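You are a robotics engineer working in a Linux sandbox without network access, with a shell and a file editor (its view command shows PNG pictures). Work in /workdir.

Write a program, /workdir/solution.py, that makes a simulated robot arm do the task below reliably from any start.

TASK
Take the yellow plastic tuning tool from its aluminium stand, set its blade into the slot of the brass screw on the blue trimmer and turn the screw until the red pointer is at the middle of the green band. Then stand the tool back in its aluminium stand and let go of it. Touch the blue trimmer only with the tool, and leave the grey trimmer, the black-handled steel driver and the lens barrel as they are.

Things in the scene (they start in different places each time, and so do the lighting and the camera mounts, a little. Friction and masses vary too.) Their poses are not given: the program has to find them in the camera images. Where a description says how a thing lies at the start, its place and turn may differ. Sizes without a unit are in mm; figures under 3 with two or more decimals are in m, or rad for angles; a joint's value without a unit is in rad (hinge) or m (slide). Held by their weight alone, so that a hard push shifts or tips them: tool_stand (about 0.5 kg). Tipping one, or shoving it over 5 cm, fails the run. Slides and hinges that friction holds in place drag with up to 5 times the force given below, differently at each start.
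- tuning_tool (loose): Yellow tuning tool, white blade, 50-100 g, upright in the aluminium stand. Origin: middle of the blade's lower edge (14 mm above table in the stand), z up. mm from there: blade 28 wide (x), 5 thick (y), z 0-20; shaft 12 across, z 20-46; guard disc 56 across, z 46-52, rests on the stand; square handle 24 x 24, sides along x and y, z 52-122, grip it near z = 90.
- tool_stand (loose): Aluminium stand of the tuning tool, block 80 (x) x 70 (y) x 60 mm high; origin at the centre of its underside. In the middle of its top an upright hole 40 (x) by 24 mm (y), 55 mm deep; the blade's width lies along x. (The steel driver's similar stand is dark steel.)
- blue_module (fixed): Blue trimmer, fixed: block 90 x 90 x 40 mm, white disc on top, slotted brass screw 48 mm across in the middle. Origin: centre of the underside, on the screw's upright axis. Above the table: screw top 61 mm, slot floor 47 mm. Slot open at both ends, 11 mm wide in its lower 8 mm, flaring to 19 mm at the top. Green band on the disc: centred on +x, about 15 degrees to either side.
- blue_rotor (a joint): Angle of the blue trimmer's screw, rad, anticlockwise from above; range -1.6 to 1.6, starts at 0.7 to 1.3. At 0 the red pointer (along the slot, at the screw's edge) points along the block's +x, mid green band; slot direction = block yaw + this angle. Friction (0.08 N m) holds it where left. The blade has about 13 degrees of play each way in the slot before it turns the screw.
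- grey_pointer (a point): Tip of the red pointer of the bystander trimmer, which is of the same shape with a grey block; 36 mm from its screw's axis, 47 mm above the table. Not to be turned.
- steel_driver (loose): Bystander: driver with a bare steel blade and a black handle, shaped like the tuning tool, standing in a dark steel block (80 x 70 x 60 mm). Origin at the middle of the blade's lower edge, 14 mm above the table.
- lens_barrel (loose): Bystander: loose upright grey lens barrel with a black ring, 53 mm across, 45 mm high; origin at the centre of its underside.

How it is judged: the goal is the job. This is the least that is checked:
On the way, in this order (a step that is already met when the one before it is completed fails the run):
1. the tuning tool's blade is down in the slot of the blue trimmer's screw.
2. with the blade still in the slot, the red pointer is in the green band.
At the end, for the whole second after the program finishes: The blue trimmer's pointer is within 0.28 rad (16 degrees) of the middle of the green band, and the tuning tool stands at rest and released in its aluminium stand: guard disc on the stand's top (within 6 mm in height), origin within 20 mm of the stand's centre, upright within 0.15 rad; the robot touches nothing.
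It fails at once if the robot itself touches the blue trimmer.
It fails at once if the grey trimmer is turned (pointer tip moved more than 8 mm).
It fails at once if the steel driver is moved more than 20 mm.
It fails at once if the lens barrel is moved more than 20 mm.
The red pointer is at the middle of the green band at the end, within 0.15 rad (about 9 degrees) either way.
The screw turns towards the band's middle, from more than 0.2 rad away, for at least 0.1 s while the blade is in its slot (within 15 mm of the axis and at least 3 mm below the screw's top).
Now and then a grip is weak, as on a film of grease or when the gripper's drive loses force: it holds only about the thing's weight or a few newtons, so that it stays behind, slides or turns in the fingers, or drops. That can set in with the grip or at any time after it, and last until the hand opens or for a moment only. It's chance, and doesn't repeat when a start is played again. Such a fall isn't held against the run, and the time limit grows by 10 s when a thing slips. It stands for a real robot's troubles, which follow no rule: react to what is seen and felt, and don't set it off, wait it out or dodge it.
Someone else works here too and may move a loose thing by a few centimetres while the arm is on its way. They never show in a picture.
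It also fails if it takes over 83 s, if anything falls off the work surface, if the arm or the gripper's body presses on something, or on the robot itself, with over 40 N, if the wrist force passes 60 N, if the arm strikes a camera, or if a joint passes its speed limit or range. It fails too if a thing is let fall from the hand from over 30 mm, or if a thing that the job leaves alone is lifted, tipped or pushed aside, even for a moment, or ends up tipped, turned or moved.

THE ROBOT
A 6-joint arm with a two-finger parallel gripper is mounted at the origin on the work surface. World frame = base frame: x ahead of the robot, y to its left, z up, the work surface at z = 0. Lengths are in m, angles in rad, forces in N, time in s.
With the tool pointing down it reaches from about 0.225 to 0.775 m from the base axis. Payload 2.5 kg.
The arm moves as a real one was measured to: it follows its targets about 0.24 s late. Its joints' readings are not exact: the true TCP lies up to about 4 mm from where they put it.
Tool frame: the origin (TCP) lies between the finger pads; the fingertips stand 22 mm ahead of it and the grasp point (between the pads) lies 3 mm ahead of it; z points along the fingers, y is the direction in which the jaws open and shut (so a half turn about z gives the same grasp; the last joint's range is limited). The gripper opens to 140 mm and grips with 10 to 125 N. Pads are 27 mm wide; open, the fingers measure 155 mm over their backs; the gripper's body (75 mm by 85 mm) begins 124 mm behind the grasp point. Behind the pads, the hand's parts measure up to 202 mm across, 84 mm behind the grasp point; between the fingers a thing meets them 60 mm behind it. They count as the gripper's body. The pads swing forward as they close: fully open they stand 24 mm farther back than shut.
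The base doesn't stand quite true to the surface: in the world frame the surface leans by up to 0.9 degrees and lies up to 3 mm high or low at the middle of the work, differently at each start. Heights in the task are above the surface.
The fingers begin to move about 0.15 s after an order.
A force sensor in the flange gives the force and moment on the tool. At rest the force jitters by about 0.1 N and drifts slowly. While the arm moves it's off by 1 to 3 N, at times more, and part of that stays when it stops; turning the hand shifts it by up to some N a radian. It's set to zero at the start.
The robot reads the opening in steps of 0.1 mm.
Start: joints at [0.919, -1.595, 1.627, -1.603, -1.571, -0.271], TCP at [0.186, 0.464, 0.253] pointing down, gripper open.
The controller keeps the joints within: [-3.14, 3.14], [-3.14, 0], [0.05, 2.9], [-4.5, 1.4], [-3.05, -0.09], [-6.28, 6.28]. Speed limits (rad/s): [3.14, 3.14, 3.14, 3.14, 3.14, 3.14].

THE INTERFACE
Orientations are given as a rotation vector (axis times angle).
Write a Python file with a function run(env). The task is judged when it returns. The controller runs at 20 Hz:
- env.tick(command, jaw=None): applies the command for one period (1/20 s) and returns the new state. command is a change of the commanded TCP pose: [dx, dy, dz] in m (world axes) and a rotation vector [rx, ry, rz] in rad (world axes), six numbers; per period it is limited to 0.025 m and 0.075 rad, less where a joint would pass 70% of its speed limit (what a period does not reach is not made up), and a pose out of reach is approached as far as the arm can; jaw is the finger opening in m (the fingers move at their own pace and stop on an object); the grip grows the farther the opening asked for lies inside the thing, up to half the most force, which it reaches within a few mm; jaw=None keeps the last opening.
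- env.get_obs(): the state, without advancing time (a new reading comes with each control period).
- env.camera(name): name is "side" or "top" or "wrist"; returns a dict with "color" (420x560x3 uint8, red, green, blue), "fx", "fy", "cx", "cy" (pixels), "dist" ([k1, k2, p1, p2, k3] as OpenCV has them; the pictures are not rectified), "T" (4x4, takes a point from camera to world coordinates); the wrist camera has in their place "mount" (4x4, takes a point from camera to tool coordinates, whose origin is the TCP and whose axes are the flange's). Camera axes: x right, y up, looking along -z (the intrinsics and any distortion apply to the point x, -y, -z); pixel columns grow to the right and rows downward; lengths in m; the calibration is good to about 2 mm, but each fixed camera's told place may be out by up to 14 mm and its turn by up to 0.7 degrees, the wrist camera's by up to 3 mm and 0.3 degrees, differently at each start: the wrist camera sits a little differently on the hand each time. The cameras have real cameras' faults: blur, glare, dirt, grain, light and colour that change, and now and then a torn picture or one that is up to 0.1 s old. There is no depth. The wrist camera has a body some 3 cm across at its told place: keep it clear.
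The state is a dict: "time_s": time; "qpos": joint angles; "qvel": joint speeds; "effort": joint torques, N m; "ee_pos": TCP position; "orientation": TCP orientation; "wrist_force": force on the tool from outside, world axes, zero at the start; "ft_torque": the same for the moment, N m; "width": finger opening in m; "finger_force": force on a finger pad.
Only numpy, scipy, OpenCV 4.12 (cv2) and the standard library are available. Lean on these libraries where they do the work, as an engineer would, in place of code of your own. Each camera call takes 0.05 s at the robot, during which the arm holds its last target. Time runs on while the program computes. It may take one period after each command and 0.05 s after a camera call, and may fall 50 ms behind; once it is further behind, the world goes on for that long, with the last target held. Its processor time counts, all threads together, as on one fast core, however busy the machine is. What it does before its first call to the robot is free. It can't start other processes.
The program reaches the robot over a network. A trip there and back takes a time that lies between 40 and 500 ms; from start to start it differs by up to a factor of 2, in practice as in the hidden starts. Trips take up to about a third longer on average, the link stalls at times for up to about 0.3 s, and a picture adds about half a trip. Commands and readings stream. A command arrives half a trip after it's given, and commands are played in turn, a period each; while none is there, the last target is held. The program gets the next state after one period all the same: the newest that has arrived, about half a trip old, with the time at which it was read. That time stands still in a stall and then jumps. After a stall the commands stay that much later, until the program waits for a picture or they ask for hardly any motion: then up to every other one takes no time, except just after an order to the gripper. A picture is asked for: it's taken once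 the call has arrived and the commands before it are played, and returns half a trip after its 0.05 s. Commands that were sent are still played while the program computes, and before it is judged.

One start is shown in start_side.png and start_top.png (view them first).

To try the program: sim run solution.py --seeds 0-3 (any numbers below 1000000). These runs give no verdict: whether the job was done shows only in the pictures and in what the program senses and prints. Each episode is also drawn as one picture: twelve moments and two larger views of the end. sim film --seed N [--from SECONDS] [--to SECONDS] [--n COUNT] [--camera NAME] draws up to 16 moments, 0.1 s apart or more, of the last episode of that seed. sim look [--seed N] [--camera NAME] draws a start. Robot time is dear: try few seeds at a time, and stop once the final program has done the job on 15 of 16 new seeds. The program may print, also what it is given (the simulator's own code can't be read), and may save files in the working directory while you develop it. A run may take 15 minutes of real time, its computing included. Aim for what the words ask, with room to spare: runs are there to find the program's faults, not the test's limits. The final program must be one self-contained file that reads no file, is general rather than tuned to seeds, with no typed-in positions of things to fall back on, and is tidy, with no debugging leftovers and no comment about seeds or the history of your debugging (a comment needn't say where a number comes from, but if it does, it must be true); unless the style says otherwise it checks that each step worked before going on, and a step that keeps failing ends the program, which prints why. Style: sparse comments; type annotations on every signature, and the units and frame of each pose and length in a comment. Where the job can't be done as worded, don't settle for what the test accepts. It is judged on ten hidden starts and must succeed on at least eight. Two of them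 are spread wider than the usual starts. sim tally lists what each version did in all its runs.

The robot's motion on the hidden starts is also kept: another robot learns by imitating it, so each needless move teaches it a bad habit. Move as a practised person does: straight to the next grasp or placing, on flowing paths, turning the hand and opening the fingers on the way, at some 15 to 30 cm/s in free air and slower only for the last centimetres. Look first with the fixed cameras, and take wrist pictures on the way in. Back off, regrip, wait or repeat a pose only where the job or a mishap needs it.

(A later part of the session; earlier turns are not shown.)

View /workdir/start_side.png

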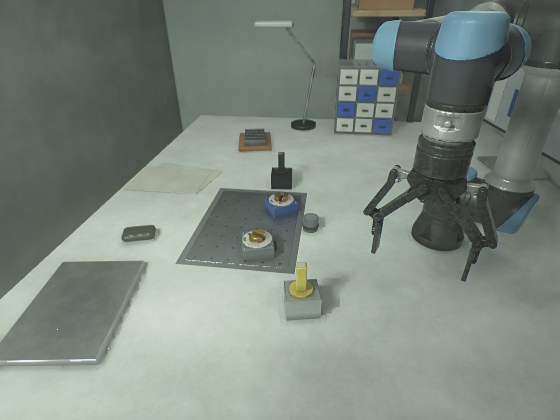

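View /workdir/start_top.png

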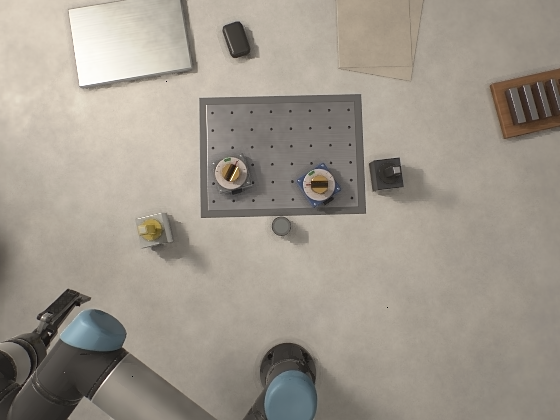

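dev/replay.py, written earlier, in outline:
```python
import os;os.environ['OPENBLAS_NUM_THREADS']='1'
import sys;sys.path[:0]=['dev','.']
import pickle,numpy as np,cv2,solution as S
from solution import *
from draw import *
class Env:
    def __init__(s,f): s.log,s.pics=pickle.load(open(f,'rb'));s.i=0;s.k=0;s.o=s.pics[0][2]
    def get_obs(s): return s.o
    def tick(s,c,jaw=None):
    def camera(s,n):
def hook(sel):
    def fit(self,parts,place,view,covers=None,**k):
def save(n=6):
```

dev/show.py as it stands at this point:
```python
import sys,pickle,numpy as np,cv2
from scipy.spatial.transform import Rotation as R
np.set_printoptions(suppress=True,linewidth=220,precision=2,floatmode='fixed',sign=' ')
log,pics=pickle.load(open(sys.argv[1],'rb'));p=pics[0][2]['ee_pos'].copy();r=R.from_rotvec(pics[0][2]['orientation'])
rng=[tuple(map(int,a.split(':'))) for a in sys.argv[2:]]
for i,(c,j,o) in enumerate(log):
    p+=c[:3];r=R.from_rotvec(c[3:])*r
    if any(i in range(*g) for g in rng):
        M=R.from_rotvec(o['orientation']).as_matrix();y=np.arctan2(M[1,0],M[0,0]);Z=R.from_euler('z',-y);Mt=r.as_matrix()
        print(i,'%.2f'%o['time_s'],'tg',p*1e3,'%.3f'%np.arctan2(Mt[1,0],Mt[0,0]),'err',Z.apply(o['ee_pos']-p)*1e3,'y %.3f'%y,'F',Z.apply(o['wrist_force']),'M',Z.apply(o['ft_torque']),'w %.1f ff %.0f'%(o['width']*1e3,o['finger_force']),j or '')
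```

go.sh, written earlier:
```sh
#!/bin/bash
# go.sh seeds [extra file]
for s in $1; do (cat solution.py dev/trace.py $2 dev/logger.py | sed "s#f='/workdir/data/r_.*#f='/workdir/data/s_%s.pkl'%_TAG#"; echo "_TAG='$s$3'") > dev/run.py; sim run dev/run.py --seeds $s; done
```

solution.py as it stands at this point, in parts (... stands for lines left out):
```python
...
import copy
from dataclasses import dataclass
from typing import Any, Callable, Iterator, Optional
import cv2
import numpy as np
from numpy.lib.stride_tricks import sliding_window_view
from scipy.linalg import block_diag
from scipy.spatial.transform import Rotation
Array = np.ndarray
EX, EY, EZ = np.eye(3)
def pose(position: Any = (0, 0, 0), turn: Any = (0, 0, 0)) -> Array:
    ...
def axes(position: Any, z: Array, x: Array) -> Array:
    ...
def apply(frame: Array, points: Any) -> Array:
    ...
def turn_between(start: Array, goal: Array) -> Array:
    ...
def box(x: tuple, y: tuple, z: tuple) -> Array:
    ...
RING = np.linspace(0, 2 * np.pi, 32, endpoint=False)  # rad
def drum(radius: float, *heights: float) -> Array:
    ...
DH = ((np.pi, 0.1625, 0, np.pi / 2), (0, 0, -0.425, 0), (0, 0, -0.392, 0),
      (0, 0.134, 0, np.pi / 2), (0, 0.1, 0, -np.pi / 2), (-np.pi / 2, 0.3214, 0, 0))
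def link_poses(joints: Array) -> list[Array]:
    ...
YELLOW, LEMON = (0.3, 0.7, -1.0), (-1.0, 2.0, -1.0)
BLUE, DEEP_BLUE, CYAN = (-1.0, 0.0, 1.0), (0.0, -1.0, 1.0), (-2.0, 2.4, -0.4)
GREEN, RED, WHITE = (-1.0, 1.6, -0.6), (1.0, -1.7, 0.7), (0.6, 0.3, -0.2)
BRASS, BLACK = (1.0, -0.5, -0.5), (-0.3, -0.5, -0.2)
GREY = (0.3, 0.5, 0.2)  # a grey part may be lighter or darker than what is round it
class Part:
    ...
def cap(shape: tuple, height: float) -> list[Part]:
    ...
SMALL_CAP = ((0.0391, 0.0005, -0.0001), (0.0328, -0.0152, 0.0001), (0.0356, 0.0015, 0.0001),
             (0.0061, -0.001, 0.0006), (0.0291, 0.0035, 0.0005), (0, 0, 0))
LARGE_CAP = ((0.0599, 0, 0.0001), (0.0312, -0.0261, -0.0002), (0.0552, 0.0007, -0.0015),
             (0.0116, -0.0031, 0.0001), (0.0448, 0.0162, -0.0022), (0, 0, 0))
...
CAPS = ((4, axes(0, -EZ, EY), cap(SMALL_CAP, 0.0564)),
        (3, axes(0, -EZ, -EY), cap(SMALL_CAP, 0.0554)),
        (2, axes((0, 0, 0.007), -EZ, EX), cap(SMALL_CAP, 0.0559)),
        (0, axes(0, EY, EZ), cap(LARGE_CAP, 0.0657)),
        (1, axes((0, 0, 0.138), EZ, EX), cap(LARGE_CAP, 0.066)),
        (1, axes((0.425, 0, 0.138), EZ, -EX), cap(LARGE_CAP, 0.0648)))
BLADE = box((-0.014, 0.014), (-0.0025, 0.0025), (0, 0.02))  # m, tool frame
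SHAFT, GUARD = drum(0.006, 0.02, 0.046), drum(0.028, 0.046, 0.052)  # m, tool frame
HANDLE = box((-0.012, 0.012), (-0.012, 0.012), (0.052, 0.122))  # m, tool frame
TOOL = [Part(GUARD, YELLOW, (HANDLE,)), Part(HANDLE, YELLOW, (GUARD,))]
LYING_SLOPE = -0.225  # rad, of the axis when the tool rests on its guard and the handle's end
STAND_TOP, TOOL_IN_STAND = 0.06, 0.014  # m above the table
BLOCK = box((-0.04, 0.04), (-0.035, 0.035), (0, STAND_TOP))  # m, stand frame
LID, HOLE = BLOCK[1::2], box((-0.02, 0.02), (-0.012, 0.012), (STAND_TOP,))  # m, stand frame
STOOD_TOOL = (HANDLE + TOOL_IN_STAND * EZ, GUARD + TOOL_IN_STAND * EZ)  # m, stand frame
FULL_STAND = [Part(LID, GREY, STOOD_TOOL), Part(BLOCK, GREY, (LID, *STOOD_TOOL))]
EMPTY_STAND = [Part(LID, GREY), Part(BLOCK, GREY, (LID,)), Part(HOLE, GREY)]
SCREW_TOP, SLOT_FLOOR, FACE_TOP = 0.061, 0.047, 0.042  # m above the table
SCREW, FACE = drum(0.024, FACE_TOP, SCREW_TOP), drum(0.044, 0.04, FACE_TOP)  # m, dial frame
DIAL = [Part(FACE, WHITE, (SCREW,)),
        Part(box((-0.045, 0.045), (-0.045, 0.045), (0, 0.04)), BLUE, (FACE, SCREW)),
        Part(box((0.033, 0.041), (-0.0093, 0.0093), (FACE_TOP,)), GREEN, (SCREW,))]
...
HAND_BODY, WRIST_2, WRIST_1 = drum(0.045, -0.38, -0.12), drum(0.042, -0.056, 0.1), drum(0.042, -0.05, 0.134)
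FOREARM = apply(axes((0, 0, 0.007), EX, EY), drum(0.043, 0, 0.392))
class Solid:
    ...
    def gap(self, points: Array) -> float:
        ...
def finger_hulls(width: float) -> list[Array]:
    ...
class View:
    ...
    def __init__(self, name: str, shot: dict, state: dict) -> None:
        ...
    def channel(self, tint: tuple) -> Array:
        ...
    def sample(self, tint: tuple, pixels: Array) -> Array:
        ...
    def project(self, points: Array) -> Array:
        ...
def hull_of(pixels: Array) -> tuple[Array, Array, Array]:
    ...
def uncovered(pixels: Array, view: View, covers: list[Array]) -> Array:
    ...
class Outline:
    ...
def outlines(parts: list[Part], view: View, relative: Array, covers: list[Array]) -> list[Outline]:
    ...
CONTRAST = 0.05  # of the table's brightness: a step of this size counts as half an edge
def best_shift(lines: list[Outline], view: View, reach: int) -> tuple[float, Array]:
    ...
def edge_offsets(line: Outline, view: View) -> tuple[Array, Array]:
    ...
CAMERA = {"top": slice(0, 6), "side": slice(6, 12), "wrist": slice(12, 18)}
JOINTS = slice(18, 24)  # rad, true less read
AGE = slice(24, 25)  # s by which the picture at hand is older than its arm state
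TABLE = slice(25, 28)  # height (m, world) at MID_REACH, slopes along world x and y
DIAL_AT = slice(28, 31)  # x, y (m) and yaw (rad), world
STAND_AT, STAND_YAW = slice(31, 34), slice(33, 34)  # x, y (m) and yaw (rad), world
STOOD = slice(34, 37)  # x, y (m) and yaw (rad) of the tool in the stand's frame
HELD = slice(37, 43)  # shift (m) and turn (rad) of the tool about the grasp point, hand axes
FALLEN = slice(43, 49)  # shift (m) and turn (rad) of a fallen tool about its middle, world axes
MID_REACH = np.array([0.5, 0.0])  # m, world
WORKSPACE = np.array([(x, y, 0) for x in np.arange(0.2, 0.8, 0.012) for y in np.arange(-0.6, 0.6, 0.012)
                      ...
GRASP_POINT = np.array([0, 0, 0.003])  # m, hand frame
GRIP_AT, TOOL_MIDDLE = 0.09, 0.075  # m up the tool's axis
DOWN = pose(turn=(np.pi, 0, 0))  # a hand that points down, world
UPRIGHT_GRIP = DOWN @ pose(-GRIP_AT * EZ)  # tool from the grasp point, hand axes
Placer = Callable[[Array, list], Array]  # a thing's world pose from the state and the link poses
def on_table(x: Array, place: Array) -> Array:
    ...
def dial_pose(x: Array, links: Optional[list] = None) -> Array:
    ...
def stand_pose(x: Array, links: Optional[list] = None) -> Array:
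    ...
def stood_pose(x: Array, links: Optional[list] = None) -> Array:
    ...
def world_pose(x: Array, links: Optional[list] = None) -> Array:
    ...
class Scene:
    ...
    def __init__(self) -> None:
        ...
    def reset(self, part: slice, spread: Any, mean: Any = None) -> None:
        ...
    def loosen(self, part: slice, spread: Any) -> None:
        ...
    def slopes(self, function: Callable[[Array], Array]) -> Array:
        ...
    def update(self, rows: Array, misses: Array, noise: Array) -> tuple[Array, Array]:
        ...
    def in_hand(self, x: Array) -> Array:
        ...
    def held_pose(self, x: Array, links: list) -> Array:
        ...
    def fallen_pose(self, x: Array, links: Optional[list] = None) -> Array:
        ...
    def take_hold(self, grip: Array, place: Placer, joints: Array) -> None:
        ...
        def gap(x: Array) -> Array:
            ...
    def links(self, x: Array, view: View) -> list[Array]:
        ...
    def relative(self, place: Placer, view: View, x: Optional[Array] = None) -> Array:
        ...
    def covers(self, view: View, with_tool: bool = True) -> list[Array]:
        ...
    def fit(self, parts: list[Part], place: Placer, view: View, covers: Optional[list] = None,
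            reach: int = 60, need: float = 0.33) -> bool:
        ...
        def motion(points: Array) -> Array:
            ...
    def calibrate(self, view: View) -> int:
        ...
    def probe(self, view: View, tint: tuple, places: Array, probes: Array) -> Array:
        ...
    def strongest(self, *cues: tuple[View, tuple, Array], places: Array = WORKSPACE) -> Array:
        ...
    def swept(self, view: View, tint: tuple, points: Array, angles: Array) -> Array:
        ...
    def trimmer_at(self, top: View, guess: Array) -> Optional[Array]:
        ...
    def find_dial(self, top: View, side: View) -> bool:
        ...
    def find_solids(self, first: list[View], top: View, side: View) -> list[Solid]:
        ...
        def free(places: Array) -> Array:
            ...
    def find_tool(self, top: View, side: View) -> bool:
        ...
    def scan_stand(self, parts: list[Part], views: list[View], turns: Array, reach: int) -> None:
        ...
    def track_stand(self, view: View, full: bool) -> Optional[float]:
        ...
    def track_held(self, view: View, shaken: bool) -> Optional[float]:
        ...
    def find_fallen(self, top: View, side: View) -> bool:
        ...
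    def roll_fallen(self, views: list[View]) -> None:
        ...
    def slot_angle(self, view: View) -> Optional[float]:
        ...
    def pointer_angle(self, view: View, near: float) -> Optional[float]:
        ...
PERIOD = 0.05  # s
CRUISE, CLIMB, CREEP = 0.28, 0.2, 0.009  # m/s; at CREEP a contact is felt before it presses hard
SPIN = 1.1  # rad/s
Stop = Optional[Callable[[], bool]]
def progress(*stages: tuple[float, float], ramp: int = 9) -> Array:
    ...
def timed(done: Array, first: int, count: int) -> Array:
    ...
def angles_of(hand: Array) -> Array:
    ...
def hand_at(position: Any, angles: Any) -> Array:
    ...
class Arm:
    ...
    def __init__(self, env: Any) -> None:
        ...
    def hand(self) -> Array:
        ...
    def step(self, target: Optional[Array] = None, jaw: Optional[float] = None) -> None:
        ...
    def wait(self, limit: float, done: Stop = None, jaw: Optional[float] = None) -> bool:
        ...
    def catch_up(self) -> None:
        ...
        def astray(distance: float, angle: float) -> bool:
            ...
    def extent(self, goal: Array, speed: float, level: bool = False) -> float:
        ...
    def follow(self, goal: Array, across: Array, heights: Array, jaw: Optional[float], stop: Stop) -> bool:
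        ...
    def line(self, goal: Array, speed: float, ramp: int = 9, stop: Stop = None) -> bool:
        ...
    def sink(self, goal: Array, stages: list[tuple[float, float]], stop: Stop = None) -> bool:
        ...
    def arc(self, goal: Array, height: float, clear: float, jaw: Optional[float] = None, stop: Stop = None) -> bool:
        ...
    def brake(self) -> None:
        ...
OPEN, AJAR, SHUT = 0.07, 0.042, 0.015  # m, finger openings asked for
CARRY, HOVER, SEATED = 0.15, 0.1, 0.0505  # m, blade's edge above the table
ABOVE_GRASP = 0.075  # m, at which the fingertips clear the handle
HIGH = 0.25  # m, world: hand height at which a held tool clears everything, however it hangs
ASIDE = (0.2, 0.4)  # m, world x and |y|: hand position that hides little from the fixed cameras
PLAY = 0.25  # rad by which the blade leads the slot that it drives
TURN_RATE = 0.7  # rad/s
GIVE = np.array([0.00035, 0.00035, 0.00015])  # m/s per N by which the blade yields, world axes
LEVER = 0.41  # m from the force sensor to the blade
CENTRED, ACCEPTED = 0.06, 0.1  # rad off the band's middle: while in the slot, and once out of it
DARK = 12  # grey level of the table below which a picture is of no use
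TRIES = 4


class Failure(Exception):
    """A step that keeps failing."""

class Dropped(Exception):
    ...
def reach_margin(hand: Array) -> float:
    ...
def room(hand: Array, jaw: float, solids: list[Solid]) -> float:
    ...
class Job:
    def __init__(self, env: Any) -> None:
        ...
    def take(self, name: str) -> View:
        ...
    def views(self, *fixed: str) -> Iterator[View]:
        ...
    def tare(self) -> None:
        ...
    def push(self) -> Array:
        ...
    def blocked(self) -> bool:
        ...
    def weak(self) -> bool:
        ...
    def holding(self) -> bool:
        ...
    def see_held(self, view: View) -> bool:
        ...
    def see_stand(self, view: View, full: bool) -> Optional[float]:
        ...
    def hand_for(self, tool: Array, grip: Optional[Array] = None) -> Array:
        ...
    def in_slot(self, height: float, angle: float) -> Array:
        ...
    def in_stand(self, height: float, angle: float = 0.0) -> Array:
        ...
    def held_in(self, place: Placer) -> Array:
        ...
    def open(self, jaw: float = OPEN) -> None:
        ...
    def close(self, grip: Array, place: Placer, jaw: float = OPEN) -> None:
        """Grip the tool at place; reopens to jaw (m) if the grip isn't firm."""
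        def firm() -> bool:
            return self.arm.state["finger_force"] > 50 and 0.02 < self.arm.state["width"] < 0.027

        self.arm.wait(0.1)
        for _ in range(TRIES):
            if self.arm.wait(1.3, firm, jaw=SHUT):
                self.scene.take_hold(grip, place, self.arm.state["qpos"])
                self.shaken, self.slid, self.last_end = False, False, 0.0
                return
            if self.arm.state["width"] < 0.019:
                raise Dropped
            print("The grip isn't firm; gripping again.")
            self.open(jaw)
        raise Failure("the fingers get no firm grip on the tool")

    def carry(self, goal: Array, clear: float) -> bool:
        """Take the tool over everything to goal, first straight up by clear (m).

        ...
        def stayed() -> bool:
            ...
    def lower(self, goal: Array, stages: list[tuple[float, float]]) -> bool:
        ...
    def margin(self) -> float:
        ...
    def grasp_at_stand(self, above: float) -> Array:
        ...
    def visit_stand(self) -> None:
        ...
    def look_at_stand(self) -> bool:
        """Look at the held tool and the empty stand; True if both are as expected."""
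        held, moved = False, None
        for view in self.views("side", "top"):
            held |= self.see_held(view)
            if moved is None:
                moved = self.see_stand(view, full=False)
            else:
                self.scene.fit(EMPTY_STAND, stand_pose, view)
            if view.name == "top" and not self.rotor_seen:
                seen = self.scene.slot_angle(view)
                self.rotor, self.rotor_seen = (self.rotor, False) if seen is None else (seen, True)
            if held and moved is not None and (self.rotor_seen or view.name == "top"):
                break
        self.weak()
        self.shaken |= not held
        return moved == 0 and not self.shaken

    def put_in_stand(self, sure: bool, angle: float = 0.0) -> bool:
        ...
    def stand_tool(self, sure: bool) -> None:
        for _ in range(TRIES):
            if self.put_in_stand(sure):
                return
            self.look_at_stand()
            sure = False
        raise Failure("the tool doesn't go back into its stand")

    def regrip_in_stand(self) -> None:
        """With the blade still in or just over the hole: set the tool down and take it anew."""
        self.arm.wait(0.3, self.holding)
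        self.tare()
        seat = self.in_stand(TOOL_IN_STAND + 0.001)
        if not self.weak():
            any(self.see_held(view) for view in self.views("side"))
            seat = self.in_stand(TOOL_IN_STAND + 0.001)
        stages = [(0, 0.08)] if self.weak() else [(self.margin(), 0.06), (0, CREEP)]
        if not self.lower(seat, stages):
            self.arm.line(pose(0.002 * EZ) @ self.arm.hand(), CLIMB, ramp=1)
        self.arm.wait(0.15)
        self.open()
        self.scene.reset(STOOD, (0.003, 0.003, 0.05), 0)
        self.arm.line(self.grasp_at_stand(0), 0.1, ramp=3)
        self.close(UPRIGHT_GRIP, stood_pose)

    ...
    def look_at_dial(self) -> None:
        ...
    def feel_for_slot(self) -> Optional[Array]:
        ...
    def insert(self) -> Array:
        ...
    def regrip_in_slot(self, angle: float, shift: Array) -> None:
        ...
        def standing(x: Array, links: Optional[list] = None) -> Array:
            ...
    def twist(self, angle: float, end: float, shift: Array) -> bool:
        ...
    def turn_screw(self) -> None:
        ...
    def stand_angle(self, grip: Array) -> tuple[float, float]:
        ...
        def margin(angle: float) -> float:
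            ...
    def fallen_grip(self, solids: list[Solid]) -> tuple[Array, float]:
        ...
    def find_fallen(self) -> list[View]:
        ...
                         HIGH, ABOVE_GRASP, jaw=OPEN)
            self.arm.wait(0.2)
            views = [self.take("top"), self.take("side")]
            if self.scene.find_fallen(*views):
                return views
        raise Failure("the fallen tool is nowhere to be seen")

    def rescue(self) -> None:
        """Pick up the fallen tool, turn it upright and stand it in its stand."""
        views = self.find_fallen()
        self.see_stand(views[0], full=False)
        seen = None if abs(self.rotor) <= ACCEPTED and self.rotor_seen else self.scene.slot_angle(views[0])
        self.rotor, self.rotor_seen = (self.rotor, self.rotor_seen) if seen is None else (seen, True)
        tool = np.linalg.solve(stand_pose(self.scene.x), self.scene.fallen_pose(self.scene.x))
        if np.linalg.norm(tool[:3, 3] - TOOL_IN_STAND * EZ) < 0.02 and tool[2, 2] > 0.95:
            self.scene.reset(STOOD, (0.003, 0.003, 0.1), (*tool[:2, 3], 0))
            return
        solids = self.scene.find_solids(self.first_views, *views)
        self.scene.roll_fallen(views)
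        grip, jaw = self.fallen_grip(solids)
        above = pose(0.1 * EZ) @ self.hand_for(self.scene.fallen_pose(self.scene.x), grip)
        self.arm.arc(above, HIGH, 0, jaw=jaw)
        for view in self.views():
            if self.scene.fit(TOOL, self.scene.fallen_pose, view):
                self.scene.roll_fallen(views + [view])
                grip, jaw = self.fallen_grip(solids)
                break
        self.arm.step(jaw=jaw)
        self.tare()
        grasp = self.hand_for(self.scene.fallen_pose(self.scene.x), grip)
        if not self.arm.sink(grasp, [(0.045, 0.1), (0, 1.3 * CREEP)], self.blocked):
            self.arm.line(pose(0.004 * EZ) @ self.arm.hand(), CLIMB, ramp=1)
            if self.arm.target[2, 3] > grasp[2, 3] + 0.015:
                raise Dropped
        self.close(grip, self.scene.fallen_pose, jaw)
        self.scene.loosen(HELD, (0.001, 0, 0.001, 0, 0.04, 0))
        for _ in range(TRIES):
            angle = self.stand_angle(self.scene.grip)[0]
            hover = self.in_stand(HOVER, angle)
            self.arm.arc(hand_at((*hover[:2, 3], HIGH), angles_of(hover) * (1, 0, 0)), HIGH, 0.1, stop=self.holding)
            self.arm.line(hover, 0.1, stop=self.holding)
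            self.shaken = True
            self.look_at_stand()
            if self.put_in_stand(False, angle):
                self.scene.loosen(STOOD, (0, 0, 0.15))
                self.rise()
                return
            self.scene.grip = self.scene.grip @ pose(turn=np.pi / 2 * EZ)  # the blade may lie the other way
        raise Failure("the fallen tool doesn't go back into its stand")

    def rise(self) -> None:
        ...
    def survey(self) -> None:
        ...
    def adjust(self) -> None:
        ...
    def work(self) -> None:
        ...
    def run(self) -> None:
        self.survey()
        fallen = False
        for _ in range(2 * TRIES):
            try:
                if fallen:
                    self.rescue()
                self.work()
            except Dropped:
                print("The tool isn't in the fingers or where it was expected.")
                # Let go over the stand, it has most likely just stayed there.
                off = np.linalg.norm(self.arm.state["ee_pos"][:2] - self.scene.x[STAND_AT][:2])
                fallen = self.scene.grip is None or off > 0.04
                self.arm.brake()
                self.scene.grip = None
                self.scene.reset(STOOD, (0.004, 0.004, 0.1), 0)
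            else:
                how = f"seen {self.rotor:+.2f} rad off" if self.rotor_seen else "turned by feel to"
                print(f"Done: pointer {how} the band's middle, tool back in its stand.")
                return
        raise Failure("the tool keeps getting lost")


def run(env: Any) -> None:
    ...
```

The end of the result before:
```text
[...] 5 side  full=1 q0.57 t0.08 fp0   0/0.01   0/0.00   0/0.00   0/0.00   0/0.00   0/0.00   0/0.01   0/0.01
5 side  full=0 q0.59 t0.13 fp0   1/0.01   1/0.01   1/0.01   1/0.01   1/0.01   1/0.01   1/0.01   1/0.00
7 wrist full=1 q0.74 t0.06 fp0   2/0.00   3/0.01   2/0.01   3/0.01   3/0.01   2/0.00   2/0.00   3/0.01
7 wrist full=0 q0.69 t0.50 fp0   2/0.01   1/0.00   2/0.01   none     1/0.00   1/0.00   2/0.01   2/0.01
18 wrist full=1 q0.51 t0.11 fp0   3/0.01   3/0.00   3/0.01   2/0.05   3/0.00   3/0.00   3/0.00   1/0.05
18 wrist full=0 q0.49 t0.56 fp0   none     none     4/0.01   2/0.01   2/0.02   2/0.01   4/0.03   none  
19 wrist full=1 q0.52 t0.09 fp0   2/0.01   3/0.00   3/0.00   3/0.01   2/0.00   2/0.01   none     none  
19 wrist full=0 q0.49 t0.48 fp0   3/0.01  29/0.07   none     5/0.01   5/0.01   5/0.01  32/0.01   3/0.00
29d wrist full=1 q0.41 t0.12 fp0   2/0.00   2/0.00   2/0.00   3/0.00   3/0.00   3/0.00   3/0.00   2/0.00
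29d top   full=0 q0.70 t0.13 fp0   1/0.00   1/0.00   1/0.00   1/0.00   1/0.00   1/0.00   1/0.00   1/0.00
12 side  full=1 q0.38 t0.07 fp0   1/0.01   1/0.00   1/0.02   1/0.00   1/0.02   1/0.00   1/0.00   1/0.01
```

```bash
cd /workdir; cat > dev/t7.py <<'E'
import sys;sys.path[:0]=['dev','.']
from replay import *
import copy,time,io,contextlib
ot=Scene.track_stand;rng=np.random.default_rng(1);R=[]
of0=Scene.fit
def fit(self,*a,**k):
    r=of0(self,*a,**k)
    if r: Q[0]=self.quality
    return r
Q=[0];Scene.fit=fit
def tr(self,view,full):
    base=copy.deepcopy(self);r=ot(self,view,full);q0=Q[0]
    if r is not None and not full:
        out=[];n=0;ok=0
        for k in range(24):
            c=copy.deepcopy(base);a=rng.uniform(0,7);d=rng.uniform(.012,.045)
            c.x[STAND_AT]+=(d*np.cos(a),d*np.sin(a),rng.uniform(-.3,.3)*(k%2))
            m=ot(c,view,full);e=np.hypot(*(c.x-self.x)[STAND_AT][:2])*1e3
            if m is None:n+=1
            elif e<6: ok+=1
            else: out.append('err%.0f m%.0f q%.2f'%(e,m*1e3,Q[0]))
        R.append('%s %-5s q%.2f ok %d none %d '%(cur,view.name,q0,ok,n)+' | '.join(out))
    return r
Scene.track_stand=tr
for cur in sys.argv[1:]:
    with contextlib.redirect_stdout(io.StringIO()):
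        try:S.run(Env('data/s_%s.pkl'%cur))
        except EOFError: pass
print('\n'.join(R))
E
python3 dev/t7.py 2 3 5 7 18 19
```

```text
2 wrist q0.45 ok 24 none 0 
3 wrist q0.48 ok 24 none 0 
5 side  q0.59 ok 24 none 0 
7 wrist q0.69 ok 23 none 0 err8 m26 q0.45
18 wrist q0.49 ok 6 none 5 err20 m6 q0.45 | err6 m33 q0.44 | err20 m9 q0.45 | err20 m6 q0.44 | err20 m7 q0.45 | err6 m19 q0.43 | err20 m6 q0.43 | err6 m33 q0.44 | err6 m24 q0.42 | err6 m14 q0.42 | err20 m13 q0.46 | err6 m37 q0.41 | err20 m10 q0.45
19 wrist q0.49 ok 15 none 4 err32 m18 q0.40 | err19 m24 q0.50 | err23 m0 q0.34 | err26 m14 q0.40 | err32 m12 q0.45
```

```bash
cd /workdir; python3 - <<'E'
s=open('solution.py').read()
def rep(a,b):
    global s
    assert s.count(a)>=1,a
    s=s.replace(a,b)
rep('''        held, moved = False, None
        for view in self.views("side", "top"):
            held |= self.see_held(view)
            if moved is None:
                moved = self.see_stand(view, full=False)
            else:
                self.scene.fit(EMPTY_STAND, stand_pose, view)
''','''        held = placed = moved = False
        for view in self.views("side", "top"):
            held |= self.see_held(view)
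            if placed:
                self.scene.fit(EMPTY_STAND, stand_pose, view)
            elif view.level > DIM:
                way = self.see_stand(view, full=False)
                moved |= bool(way)
                placed = way is not None and not (moved and view.name == "wrist")
''')
rep("if held and moved is not None and (","if held and placed and (")
rep("return moved == 0 and not self.shaken","return placed and not moved and not self.shaken")
rep("DARK = 12  # grey level of the table below which a picture is of no use","DARK, DIM = 12, 40  # grey levels of the table below which a picture shows nothing, and no grey edges")
open('solution.py','w').write(s)
E
cat > dev/fake.py <<'E'


_F={'at':None,'on':False}
_os=Arm.step
def _step(self,target=None,jaw=None):
    _os(self,target,jaw)
    if jaw is not None and jaw>.03: _F['on']=False
    if _F['at'] is not None:
        _F['at']-=1
        if _F['at']<0: _F['on']=True;_F['at']=None
    if _F['on']: self.state=dict(self.state,finger_force=10.)
Arm.step=_step
def _arm(name,plan):
    f=getattr(Job,name);n=[0]
    def g(self,*a,**k):
        n[0]+=1
        if n[0] in plan: _F['at']=plan[n[0]]
        return f(self,*a,**k)
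    setattr(Job,name,g)
_arm('carry',{1:6,3:3});_arm('twist',{1:18})
E
dev/go.sh 20 dev/fake.py f
```

```text
seed 20: ran (31.87 s, 0.72 s of it while the program computed)
  peaks (forces smoothed over 0.04 s; joint_speed as a share of its limit): {'wrist_N': 5.91, 'joint_speed': 0.28}
  printed:
      [survey] t=0.5 i=0 rotor=0.760  [544.4, 376.4, -3.7] [632.3, -183.5, 1.4]
         stand side lvl 125 0.0 q 0.67 [544.6, 377.0, -155.3]
      [visit_stand] t=3.8 i=44 rotor=0.760  [544.9, 376.2, -3.1] [632.9, -184.0, 1.8]
      [close] t=5.3 i=74 rotor=0.760 
    The grip has weakened; setting the tool down to grip again.
      [close] t=8.3 i=133 rotor=0.760 
         held side 0.0 [0.1, -0.0, -0.0, -0.0, -0.2, -0.0]
      [look_at_dial] t=11.8 i=197 rotor=0.760  [544.6, 376.0, -2.6] [632.6, -184.0, 2.2]
      [feel_for_slot] t=13.9 i=238 rotor=0.760 [0.0, 0.0, 0.0]
    Gripping the tool again in the slot.
      [close] t=16.5 i=290 rotor=0.760 
      [twist] t=18.5 i=330 rotor=0.760 True [-0.5, 1.3, 0.0] [-0.1 -0.2 -1.9]
      [turn_screw] t=18.8 i=335 rotor=0.000 
    The grip has weakened; setting the tool down to grip again.
         held side 0.6 [-0.1, 0.0, 0.2, -0.1, 3.0, -0.1]
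      [look_at_dial] t=19.6 i=346 rotor=0.000  [544.4, 375.9, -2.5] [632.2, -183.9, 2.8]
      [feel_for_slot] t=21.4 i=381 rotor=0.000 [0.0, 0.0, 0.0]
    Gripping the tool again in the slot.
      [close] t=22.9 i=410 rotor=0.000 
         held side 0.0 [0.4, -0.0, 0.5, -0.0, 1.1, 0.1]
         stand side lvl 129 0.0 q 0.65 [544.3, 376.1, -156.0]
         held top None [0.5, -0.0, 0.5, -0.0, 1.2, 0.1]
      [look_at_stand] t=26.8 i=474 rotor=0.020 True [544.3, 376.2, -2.8] [632.3, -183.9, 2.6]
      [put_in_stand] t=28.6 i=511 rotor=0.020 True
         stand side lvl 125 0.0 q 0.73 [544.7, 376.1, -155.4]
      [visit_stand] t=30.4 i=538 rotor=0.020  [544.7, 376.1, -2.6] [632.6, -184.1, 2.5]
    Done: pointer seen +0.02 rad off the band's middle, tool back in its stand.
    /workdir/data/s_20f.pkl
seed 20 drawn, picture: /workdir/pics/film_16_20.png
1 run
```

```bash
cd /workdir; python3 - <<'E'
s=open('solution.py').read()
def rep(a,b):
    global s
    assert s.count(a)>=1,a
    s=s.replace(a,b)
rep('''        self.arm.wait(0.3, self.holding)
        self.tare()
        seat = self.in_stand(TOOL_IN_STAND + 0.001)
        if not self.weak():
            any(self.see_held(view) for view in self.views("side"))
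            seat = self.in_stand(TOOL_IN_STAND + 0.001)
        stages = [(0, 0.08)] if self.weak() else [(self.margin(), 0.06), (0, CREEP)]
        if not self.lower(seat, stages):
''','''        self.arm.wait(0.2, self.holding)
        seen = any(self.see_held(view) for view in self.views("side"))
        self.weak()
        self.tare()
        stages = [(self.margin(), 0.06), (0, CREEP)] if seen else [(0, CREEP)]
        if not self.lower(self.in_stand(TOOL_IN_STAND + 0.0015), stages):
''')
rep('''    def rescue(self) -> None:
        """Pick up the fallen tool, turn it upright and stand it in its stand."""''','''    def rescue(self) -> bool:
        """Pick up the fallen tool, turn it upright and stand it in its stand; False if it stood there."""''')
rep('''(*tool[:2, 3], 0))
            return
''','''(*tool[:2, 3], 0))
            return False
''')
rep('''                self.rise()
                return
''','''                self.rise()
                return True
''')
rep('''                if fallen:
                    self.rescue()
                self.work()
''','''                if not fallen or self.rescue() or abs(self.rotor) > ACCEPTED:
                    self.work()
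''')
rep('''        for _ in range(TRIES):
            self.adjust()
            sure = self.look_at_stand()
            if abs(self.rotor) <= ACCEPTED:
                break
        self.stand_tool(sure)
''','''        try:
            for _ in range(TRIES):
                self.adjust()
                sure = self.look_at_stand()
                if abs(self.rotor) <= ACCEPTED:
                    break
        except Failure:
            if self.scene.grip is not None:
                self.carry(self.in_stand(HOVER), STAND_TOP)
                self.stand_tool(self.look_at_stand())
                self.rise()
            raise
        self.stand_tool(sure)
''')
open('solution.py','w').write(s)
E
(cat dev/drop.py; echo "_LEG=2;_FRAC=-1") > dev/d2.py; dev/go.sh "22" dev/d2.py d
```

```text
seed 22: ran (31.17 s, 0.83 s of it while the program computed)
  peaks (forces smoothed over 0.04 s; joint_speed as a share of its limit): {'wrist_N': 23.05, 'joint_speed': 0.29}
  printed:
      [survey] t=0.7 i=0 rotor=1.000  [465.9, -422.7, -1.0] [589.7, -38.5, -1.1]
         stand side lvl 148 0.0 q 0.64 [465.9, -422.3, -25.7]
      [visit_stand] t=6.5 i=84 rotor=1.000  [465.8, -422.4, -0.5] [589.1, -38.3, -0.7]
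      [close] t=8.3 i=118 rotor=1.000 
         held side 4.4 [-0.7, -0.0, 5.5, -0.0, -0.5, 0.1]
      [look_at_dial] t=11.2 i=169 rotor=1.000  [466.0, -422.7, -0.8] [589.2, -38.6, -1.3]
      [feel_for_slot] t=13.8 i=219 rotor=1.000 [0.0, 0.0, 0.0]
      [twist] t=16.3 i=269 rotor=1.000 True [-0.3, -0.1, 0.0] [-0.5 -0.8 -0.4]
      [turn_screw] t=16.5 i=274 rotor=0.000 
    The grip has weakened; setting the tool down to grip again.
         held side 31.7 [-0.0, -0.0, 37.0, -0.0, 6.8, -0.2]
    The tool has slipped 32 mm in the fingers.
      [look_at_dial] t=17.7 i=290 rotor=0.000  [466.1, -422.7, -0.2] [589.3, -38.7, -1.0]
      [feel_for_slot] t=20.3 i=339 rotor=0.000 [0.0, 0.0, 0.0]
    Gripping the tool again in the slot.
      [close] t=22.3 i=379 rotor=0.000 
         held side 0.0 [0.0, -0.0, 3.2, -0.0, -0.5, -0.0]
         stand side lvl 148 0.0 q 0.56 [466.3, -423.2, -23.7]
         held top 0.0 [-0.5, 0.0, 3.0, -0.1, -1.3, 0.0]
      [look_at_stand] t=25.9 i=433 rotor=0.040 True [466.5, -422.8, -0.8] [589.4, -38.8, -1.4]
      [put_in_stand] t=27.9 i=472 rotor=0.040 True
         stand side lvl 148 0.0 q 0.64 [466.4, -422.8, -23.8]
      [visit_stand] t=29.6 i=499 rotor=0.040  [466.4, -422.8, -0.5] [589.3, -38.8, -1.3]
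    Done: pointer seen +0.04 rad off the band's middle, tool back in its stand.
    /workdir/data/s_22d.pkl
seed 22 drawn, picture: /workdir/pics/film_17_22.png
1 run
```

```bash
cd /workdir; python3 dev/show.py data/s_22d.pkl 116:220:3 272:382:3 462:475:2| cut -c1-200
```

```text
116 8.17 tg [ 464.45 -422.25  104.36] -0.028 err [-0.00  0.02  0.54] y -0.028 F [-0.68  1.21  1.14] M [ 0.14  0.03  0.03] w 24.8 ff 0 0.015
119 8.34 tg [ 464.45 -422.25  105.41] -0.028 err [ 0.14 -0.17 -0.40] y -0.028 F [-1.09  2.11  6.61] M [ 0.45  0.29  0.03] w 22.9 ff 61 
122 8.49 tg [ 464.45 -422.25  117.36] -0.028 err [  0.15  -0.21 -12.39] y -0.028 F [-1.39  2.15  6.86] M [ 0.47  0.29  0.04] w 22.9 ff 61 
125 8.66 tg [ 464.45 -422.25  143.58] -0.028 err [  0.17  -0.21 -38.57] y -0.028 F [-0.78  1.79  5.37] M [ 0.30  0.17  0.03] w 22.9 ff 61 
128 8.82 tg [ 465.85 -417.92  173.00] -0.018 err [ -1.39  -4.25 -66.36] y -0.028 F [-0.36  1.06 -1.11] M [ 0.05  0.01  0.03] w 22.9 ff 61 
131 8.94 tg [ 473.49 -394.30  202.42] 0.033 err [ -8.31 -28.06 -87.44] y -0.028 F [ 0.50  1.77 -1.72] M [ 0.06  0.02  0.06] w 22.9 ff 61 
134 9.11 tg [ 485.89 -355.93  228.64] 0.116 err [-19.37 -66.71 -90.89] y -0.027 F [-0.03  0.48 -1.11] M [-0.02  0.01  0.03] w 22.9 ff 61 
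137 9.27 tg [ 498.74 -316.13  240.59] 0.202 err [ -30.49 -100.52  -74.66] y -0.013 F [-0.43  0.42 -1.50] M [-0.13  0.07  0.02] w 22.9 ff 61 
140 9.40 tg [ 511.60 -276.33  241.64] 0.287 err [ -41.72 -121.84  -50.36] y 0.024 F [-0.17 -0.18 -0.13] M [-0.09  0.05  0.01] w 22.9 ff 61 
143 9.56 tg [ 524.46 -236.54  241.64] 0.373 err [ -52.52 -124.87  -23.44] y 0.095 F [-0.84  0.78  0.08] M [-0.02  0.03  0.04] w 22.9 ff 61 
146 9.68 tg [ 537.32 -196.74  241.64] 0.459 err [ -65.25 -131.62  -10.70] y 0.157 F [ 0.25  1.31 -0.56] M [ 0.03  0.03  0.04] w 22.9 ff 61 
149 9.87 tg [ 550.18 -156.95  241.64] 0.545 err [ -73.21 -114.92   -2.37] y 0.265 F [-0.33  0.77  0.15] M [ 0.04  0.00  0.04] w 22.9 ff 61 
152 10.01 tg [ 563.04 -117.15  241.45] 0.631 err [ -83.81 -110.62   -0.54] y 0.346 F [ 0.45 -0.24 -0.43] M [ 0.04 -0.01 -0.01] w 22.9 ff 61 
155 10.15 tg [575.81 -77.61 234.38] 0.717 err [ -93.94 -105.05    7.07] y 0.427 F [ 1.24  0.73 -0.83] M [ 0.03  0.02  0.03] w 23.9 ff 9 
158 10.31 tg [585.64 -47.19 212.53] 0.782 err [-94.17 -87.95  29.06] y 0.517 F [-0.31 -0.04  0.90] M [ 0.05  0.00  0.01] w 22.6 ff 66 
161 10.43 tg [588.67 -37.81 194.91] 0.803 err [-82.18 -67.43  46.37] y 0.584 F [-0.29  0.85 -0.78] M [ 0.03 -0.00  0.02] w 22.6 ff 66 
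164 10.62 tg [588.75 -37.56 191.64] 0.803 err [-45.26 -30.53  41.38] y 0.691 F [-0.82  1.13  0.16] M [ 0.09 -0.06  0.05] w 22.6 ff 66 
167 10.77 tg [588.75 -37.56 191.64] 0.803 err [-20.04 -12.22  24.89] y 0.755 F [ 0.04  0.58  0.02] M [ 0.11 -0.15  0.01] w 22.6 ff 66 
170 11.37 tg [588.79 -37.56 190.50] 0.803 err [-0.19 -0.04  1.38] y 0.803 F [ 0.23  0.34 -0.38] M [ 0.04 -0.03  0.01] w 22.6 ff 66 
173 11.53 tg [588.85 -37.57 179.92] 0.803 err [-0.14  0.08 11.76] y 0.803 F [ 0.05  0.51 -0.22] M [ 0.04 -0.02  0.00] w 22.6 ff 66 
176 11.65 tg [588.85 -37.57 165.90] 0.803 err [-0.12  0.08 25.60] y 0.803 F [ 0.13  0.16  0.03] M [ 0.04 -0.02 -0.01] w 22.6 ff 66 
179 11.82 tg [588.85 -37.57 161.51] 0.803 err [-0.03 -0.01 26.80] y 0.803 F [ 0.04 -0.17  0.15] M [ 0.03 -0.00  0.01] w 22.6 ff 66 
182 11.95 tg [588.85 -37.57 160.17] 0.803 err [ 0.03 -0.10 19.93] y 0.803 F [-0.60  0.61  0.39] M [ 0.05 -0.03  0.03] w 22.6 ff 66 
185 12.10 tg [588.85 -37.57 158.82] 0.803 err [  0.01   0.03  10.89] y 0.803 F [-0.34  0.70 -0.66] M [ 0.05 -0.00  0.02] w 22.6 ff 66 
188 12.28 tg [588.85 -37.57 157.47] 0.803 err [-0.01  0.02  5.94] y 0.802 F [ 0.03  0.45 -0.66] M [ 0.03 -0.02  0.02] w 22.6 ff 66 
191 12.43 tg [588.85 -37.57 156.13] 0.803 err [-0.03  0.00  4.77] y 0.802 F [-0.17  0.37 -0.01] M [ 0.04 -0.01  0.03] w 22.6 ff 66 
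194 12.57 tg [588.85 -37.57 154.78] 0.803 err [ 0.01  0.02  4.49] y 0.803 F [-0.52  0.60  0.18] M [ 0.04 -0.01  0.02] w 22.6 ff 66 
197 12.71 tg [588.85 -37.57 153.44] 0.803 err [ 0.00  0.01  4.57] y 0.802 F [-0.24  0.27 -0.25] M [ 0.03 -0.01  0.02] w 22.6 ff 66 
200 12.86 tg [588.85 -37.57 152.09] 0.803 err [-0.02 -0.01  4.51] y 0.802 F [-0.38  0.76 -0.20] M [ 0.04 -0.01  0.03] w 22.6 ff 66 
203 13.00 tg [588.85 -37.57 150.74] 0.803 err [-0.03  0.03  4.56] y 0.802 F [-0.18  0.85 -0.05] M [ 0.04 -0.03  0.02] w 22.6 ff 66 
206 13.17 tg [588.85 -37.57 149.40] 0.803 err [-0.01  0.02  4.43] y 0.803 F [-0.01  0.70 -0.50] M [ 0.06 -0.03  0.02] w 22.6 ff 66 
209 13.32 tg [588.85 -37.57 148.05] 0.803 err [-0.02  0.02  4.36] y 0.803 F [ 0.30  0.84  0.14] M [ 0.05 -0.03  0.03] w 22.6 ff 66 
212 13.48 tg [588.85 -37.57 146.71] 0.803 err [-0.02  0.01  4.28] y 0.802 F [-0.08  0.53 -0.47] M [ 0.03 -0.03  0.02] w 22.6 ff 66 
215 13.62 tg [588.85 -37.57 145.62] 0.803 err [-0.01 -0.00  4.13] y 0.802 F [ 0.08  0.62  0.02] M [ 0.04 -0.03  0.03] w 22.6 ff 66 
218 13.76 tg [588.85 -37.57 145.36] 0.803 err [-0.03  0.04  3.14] y 0.802 F [ 0.35  1.01 -0.26] M [ 0.04 -0.02  0.03] w 22.6 ff 66 
272 16.45 tg [588.74 -38.34 145.38] -0.333 err [-0.08 -0.10 -0.15] y -0.436 F [-1.31  1.02 -0.88] M [-0.28  0.09  0.36] w 22.6 ff 66 
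275 16.62 tg [588.74 -38.34 146.35] -0.322 err [-0.07 -0.11 -1.06] y -0.444 F [-1.22  1.08 -0.76] M [-0.19  0.08  0.35] w 22.6 ff 66 0.032
278 16.76 tg [588.74 -38.34 157.45] -0.322 err [ -0.08  -0.12 -12.20] y -0.424 F [-1.41  1.52 -0.56] M [-0.07  0.05  0.15] w 22.6 ff 66 0.032
281 16.93 tg [587.36 -42.66 181.78] -0.319 err [ -0.29   4.53 -36.38] y -0.364 F [-0.36  1.91 -0.49] M [ 0.07  0.01  0.06] w 22.6 ff 66 0.015
284 17.07 tg [583.80 -53.77 200.90] -0.311 err [ -0.54  16.17 -53.67] y -0.337 F [-0.20  1.08 -0.80] M [ 0.02  0.01  0.02] w 32.0 ff 0 
287 17.23 tg [583.47 -54.83 202.72] -0.310 err [ -0.28  16.77 -43.99] y -0.326 F [-1.19  1.25 -0.23] M [ 0.09  0.04  0.05] w 32.0 ff 0 
290 17.86 tg [583.61 -54.37 202.72] -0.307 err [ 0.04 -0.15 -0.75] y -0.310 F [-0.41  1.39 -0.46] M [ 0.06  0.02  0.06] w 20.6 ff 65 
293 18.02 tg [586.80 -44.12 201.91] -0.238 err [  0.10 -11.12   0.60] y -0.310 F [-0.87  1.98 -0.88] M [ 0.06  0.03  0.06] w 20.6 ff 65 
296 18.18 tg [588.68 -38.07 196.54] -0.198 err [  0.08 -17.39   6.07] y -0.309 F [-1.02  1.54 -0.66] M [ 0.04  0.03  0.07] w 20.6 ff 65 
299 18.32 tg [588.68 -38.07 193.28] -0.198 err [ -0.18 -14.73   9.27] y -0.291 F [-0.14  1.36 -0.44] M [ 0.02 -0.01  0.04] w 20.6 ff 65 
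302 18.48 tg [588.68 -38.07 191.93] -0.198 err [-0.35 -7.11  8.97] y -0.243 F [ 0.17  1.20 -0.40] M [ 0.07  0.00  0.03] w 20.6 ff 65 
305 18.60 tg [588.68 -38.07 190.59] -0.198 err [-0.24 -2.94  7.19] y -0.217 F [-0.23  1.51 -0.20] M [ 0.09 -0.01  0.05] w 20.6 ff 65 
308 18.77 tg [588.68 -38.07 189.24] -0.198 err [-0.10 -0.77  5.11] y -0.203 F [-0.75  1.04 -0.22] M [ 0.06  0.01  0.02] w 20.6 ff 65 
311 18.90 tg [588.68 -38.07 187.89] -0.198 err [-0.05 -0.27  4.70] y -0.200 F [-0.33  1.04 -0.68] M [ 0.05  0.01  0.03] w 20.6 ff 65 
314 19.06 tg [588.68 -38.07 186.55] -0.198 err [-0.05 -0.08  4.42] y -0.198 F [-0.51  1.33 -0.37] M [ 0.05  0.00  0.05] w 20.6 ff 65 
317 19.21 tg [588.68 -38.07 185.20] -0.198 err [-0.03 -0.03  4.48] y -0.198 F [-0.92  1.47 -0.34] M [ 0.05  0.00  0.05] w 20.6 ff 65 
320 19.38 tg [588.68 -38.07 183.86] -0.198 err [-0.02 -0.01  4.86] y -0.198 F [-0.70  1.55 -0.49] M [ 0.07  0.02  0.06] w 20.6 ff 65 
323 19.52 tg [588.68 -38.07 182.51] -0.198 err [ 0.00 -0.01  5.17] y -0.198 F [-0.67  1.70 -0.49] M [ 0.05 -0.00  0.05] w 20.6 ff 65 
326 19.68 tg [588.68 -38.07 181.16] -0.198 err [-0.04 -0.01  5.09] y -0.198 F [-0.93  1.41 -0.45] M [ 0.06 -0.00  0.05] w 20.6 ff 65 
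329 19.81 tg [588.68 -38.07 179.82] -0.198 err [-0.01 -0.02  5.32] y -0.198 F [-0.87  1.39 -0.55] M [ 0.06 -0.01  0.05] w 20.6 ff 65 
332 19.94 tg [588.68 -38.07 178.47] -0.198 err [-0.03 -0.01  5.49] y -0.198 F [-0.30  1.05 -0.07] M [ 0.05 -0.02  0.05] w 20.6 ff 65 
335 20.11 tg [588.68 -38.07 177.38] -0.198 err [-0.04  0.01  5.04] y -0.198 F [-1.02  0.79 -0.25] M [ 0.05  0.00  0.02] w 20.6 ff 65 
338 20.26 tg [588.68 -38.07 177.12] -0.198 err [-0.04  0.00  3.96] y -0.198 F [-0.77  1.00 -0.25] M [ 0.06 -0.04  0.05] w 20.6 ff 65 
341 20.43 tg [588.67 -38.08 175.81] -0.198 err [-0.05 -0.00  3.75] y -0.198 F [-0.48  1.58  0.11] M [ 0.06 -0.02  0.05] w 20.6 ff 65 
344 20.55 tg [588.67 -38.08 175.62] -0.198 err [-0.01  0.00  2.92] y -0.198 F [ 0.05  1.64 -0.17] M [ 0.04 -0.02  0.02] w 20.6 ff 65 
347 20.71 tg [588.67 -38.08 175.62] -0.198 err [ 0.01 -0.09  1.96] y -0.198 F [ 0.07  1.08 -0.18] M [-0.20 -0.03  0.05] w 20.6 ff 65 0.042
350 20.88 tg [588.67 -38.08 175.62] -0.198 err [-0.01 -0.11  0.87] y -0.198 F [-0.11  0.42 -0.46] M [-0.23 -0.02  0.03] w 20.6 ff 65 0.042
353 21.02 tg [588.67 -38.08 175.62] -0.198 err [-0.02 -0.12  0.30] y -0.198 F [-0.21  0.82 -0.22] M [-0.22 -0.04  0.07] w 20.6 ff 65 0.042
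356 21.17 tg [588.67 -38.08 175.62] -0.198 err [-0.03 -0.01  0.09] y -0.198 F [-0.15  1.21  0.71] M [ 0.07 -0.04  0.03] w 38.7 ff 0 0.042
359 21.32 tg [588.59 -38.08 165.88] -0.198 err [ 0.06  0.04  9.78] y -0.198 F [ 0.01  1.24  0.86] M [ 0.07 -0.01  0.03] w 42.0 ff 0 
362 21.46 tg [588.48 -38.09 151.27] -0.198 err [  0.20   0.04  24.41] y -0.198 F [-0.15  1.30  0.63] M [ 0.06 -0.02  0.04] w 42.0 ff 0 
365 21.59 tg [588.38 -38.09 137.88] -0.198 err [  0.30   0.10  37.66] y -0.198 F [-0.20  1.58  1.11] M [ 0.06 -0.03  0.04] w 42.0 ff 0 
368 21.77 tg [588.37 -38.09 136.66] -0.198 err [  0.41   0.03  33.75] y -0.198 F [ 0.12  1.37  1.17] M [ 0.06 -0.01  0.05] w 42.0 ff 0 
371 21.90 tg [588.37 -38.09 136.66] -0.198 err [  0.37   0.01  24.08] y -0.198 F [-0.05  1.16  1.18] M [ 0.05 -0.01  0.04] w 42.0 ff 0 0.015
374 22.07 tg [588.37 -38.09 136.66] -0.198 err [  0.15   0.00  10.19] y -0.198 F [-0.52  1.92  0.31] M [ 0.08 -0.02  0.05] w 42.0 ff 0 0.015
377 22.23 tg [588.37 -38.09 136.66] -0.198 err [ 0.04  0.01  3.18] y -0.198 F [-1.13  1.11 -0.25] M [ 0.07  0.01  0.05] w 34.1 ff 0 0.015
380 22.35 tg [588.39 -38.09 138.54] -0.198 err [ 0.45 -0.13  0.27] y -0.198 F [-4.09  0.69 16.80] M [-0.18  1.37  0.04] w 22.8 ff 61 
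462 27.42 tg [ 466.40 -421.66  107.99] -0.025 err [ 0.01 -0.03  6.13] y -0.025 F [-0.24  0.84 -0.16] M [ 0.06 -0.02  0.04] w 22.8 ff 61 0.07
464 27.52 tg [ 466.40 -421.66  107.99] -0.025 err [-0.03  0.02  2.97] y -0.025 F [ 0.06  0.82 -0.15] M [ 0.06 -0.03  0.04] w 22.8 ff 61 0.07
466 27.60 tg [ 466.40 -421.66  107.99] -0.025 err [-0.05  0.07  1.65] y -0.025 F [-0.04  1.26 -0.21] M [ 0.06 -0.03  0.04] w 22.8 ff 61 0.07
468 27.71 tg [ 466.40 -421.66  107.99] -0.025 err [-0.01  0.04  0.69] y -0.025 F [-0.30  1.54 -0.04] M [ 0.07 -0.01  0.05] w 22.8 ff 61 0.07
470 27.80 tg [ 466.40 -421.66  107.99] -0.025 err [ 0.04 -0.04  0.47] y -0.025 F [-0.26  2.26  0.21] M [ 0.21  0.01  0.05] w 25.0 ff 0 0.07
472 27.93 tg [ 466.40 -421.66  108.16] -0.025 err [ 0.01 -0.04  0.02] y -0.025 F [-0.07  1.41  0.12] M [ 0.06  0.00  0.05] w 55.6 ff 0 0.07
474 28.02 tg [ 466.40 -421.66  110.87] -0.025 err [ 0.02 -0.00 -2.77] y -0.025 F [-0.31  1.31  0.30] M [ 0.06 -0.01  0.03] w 69.9 ff 0 0.07
```

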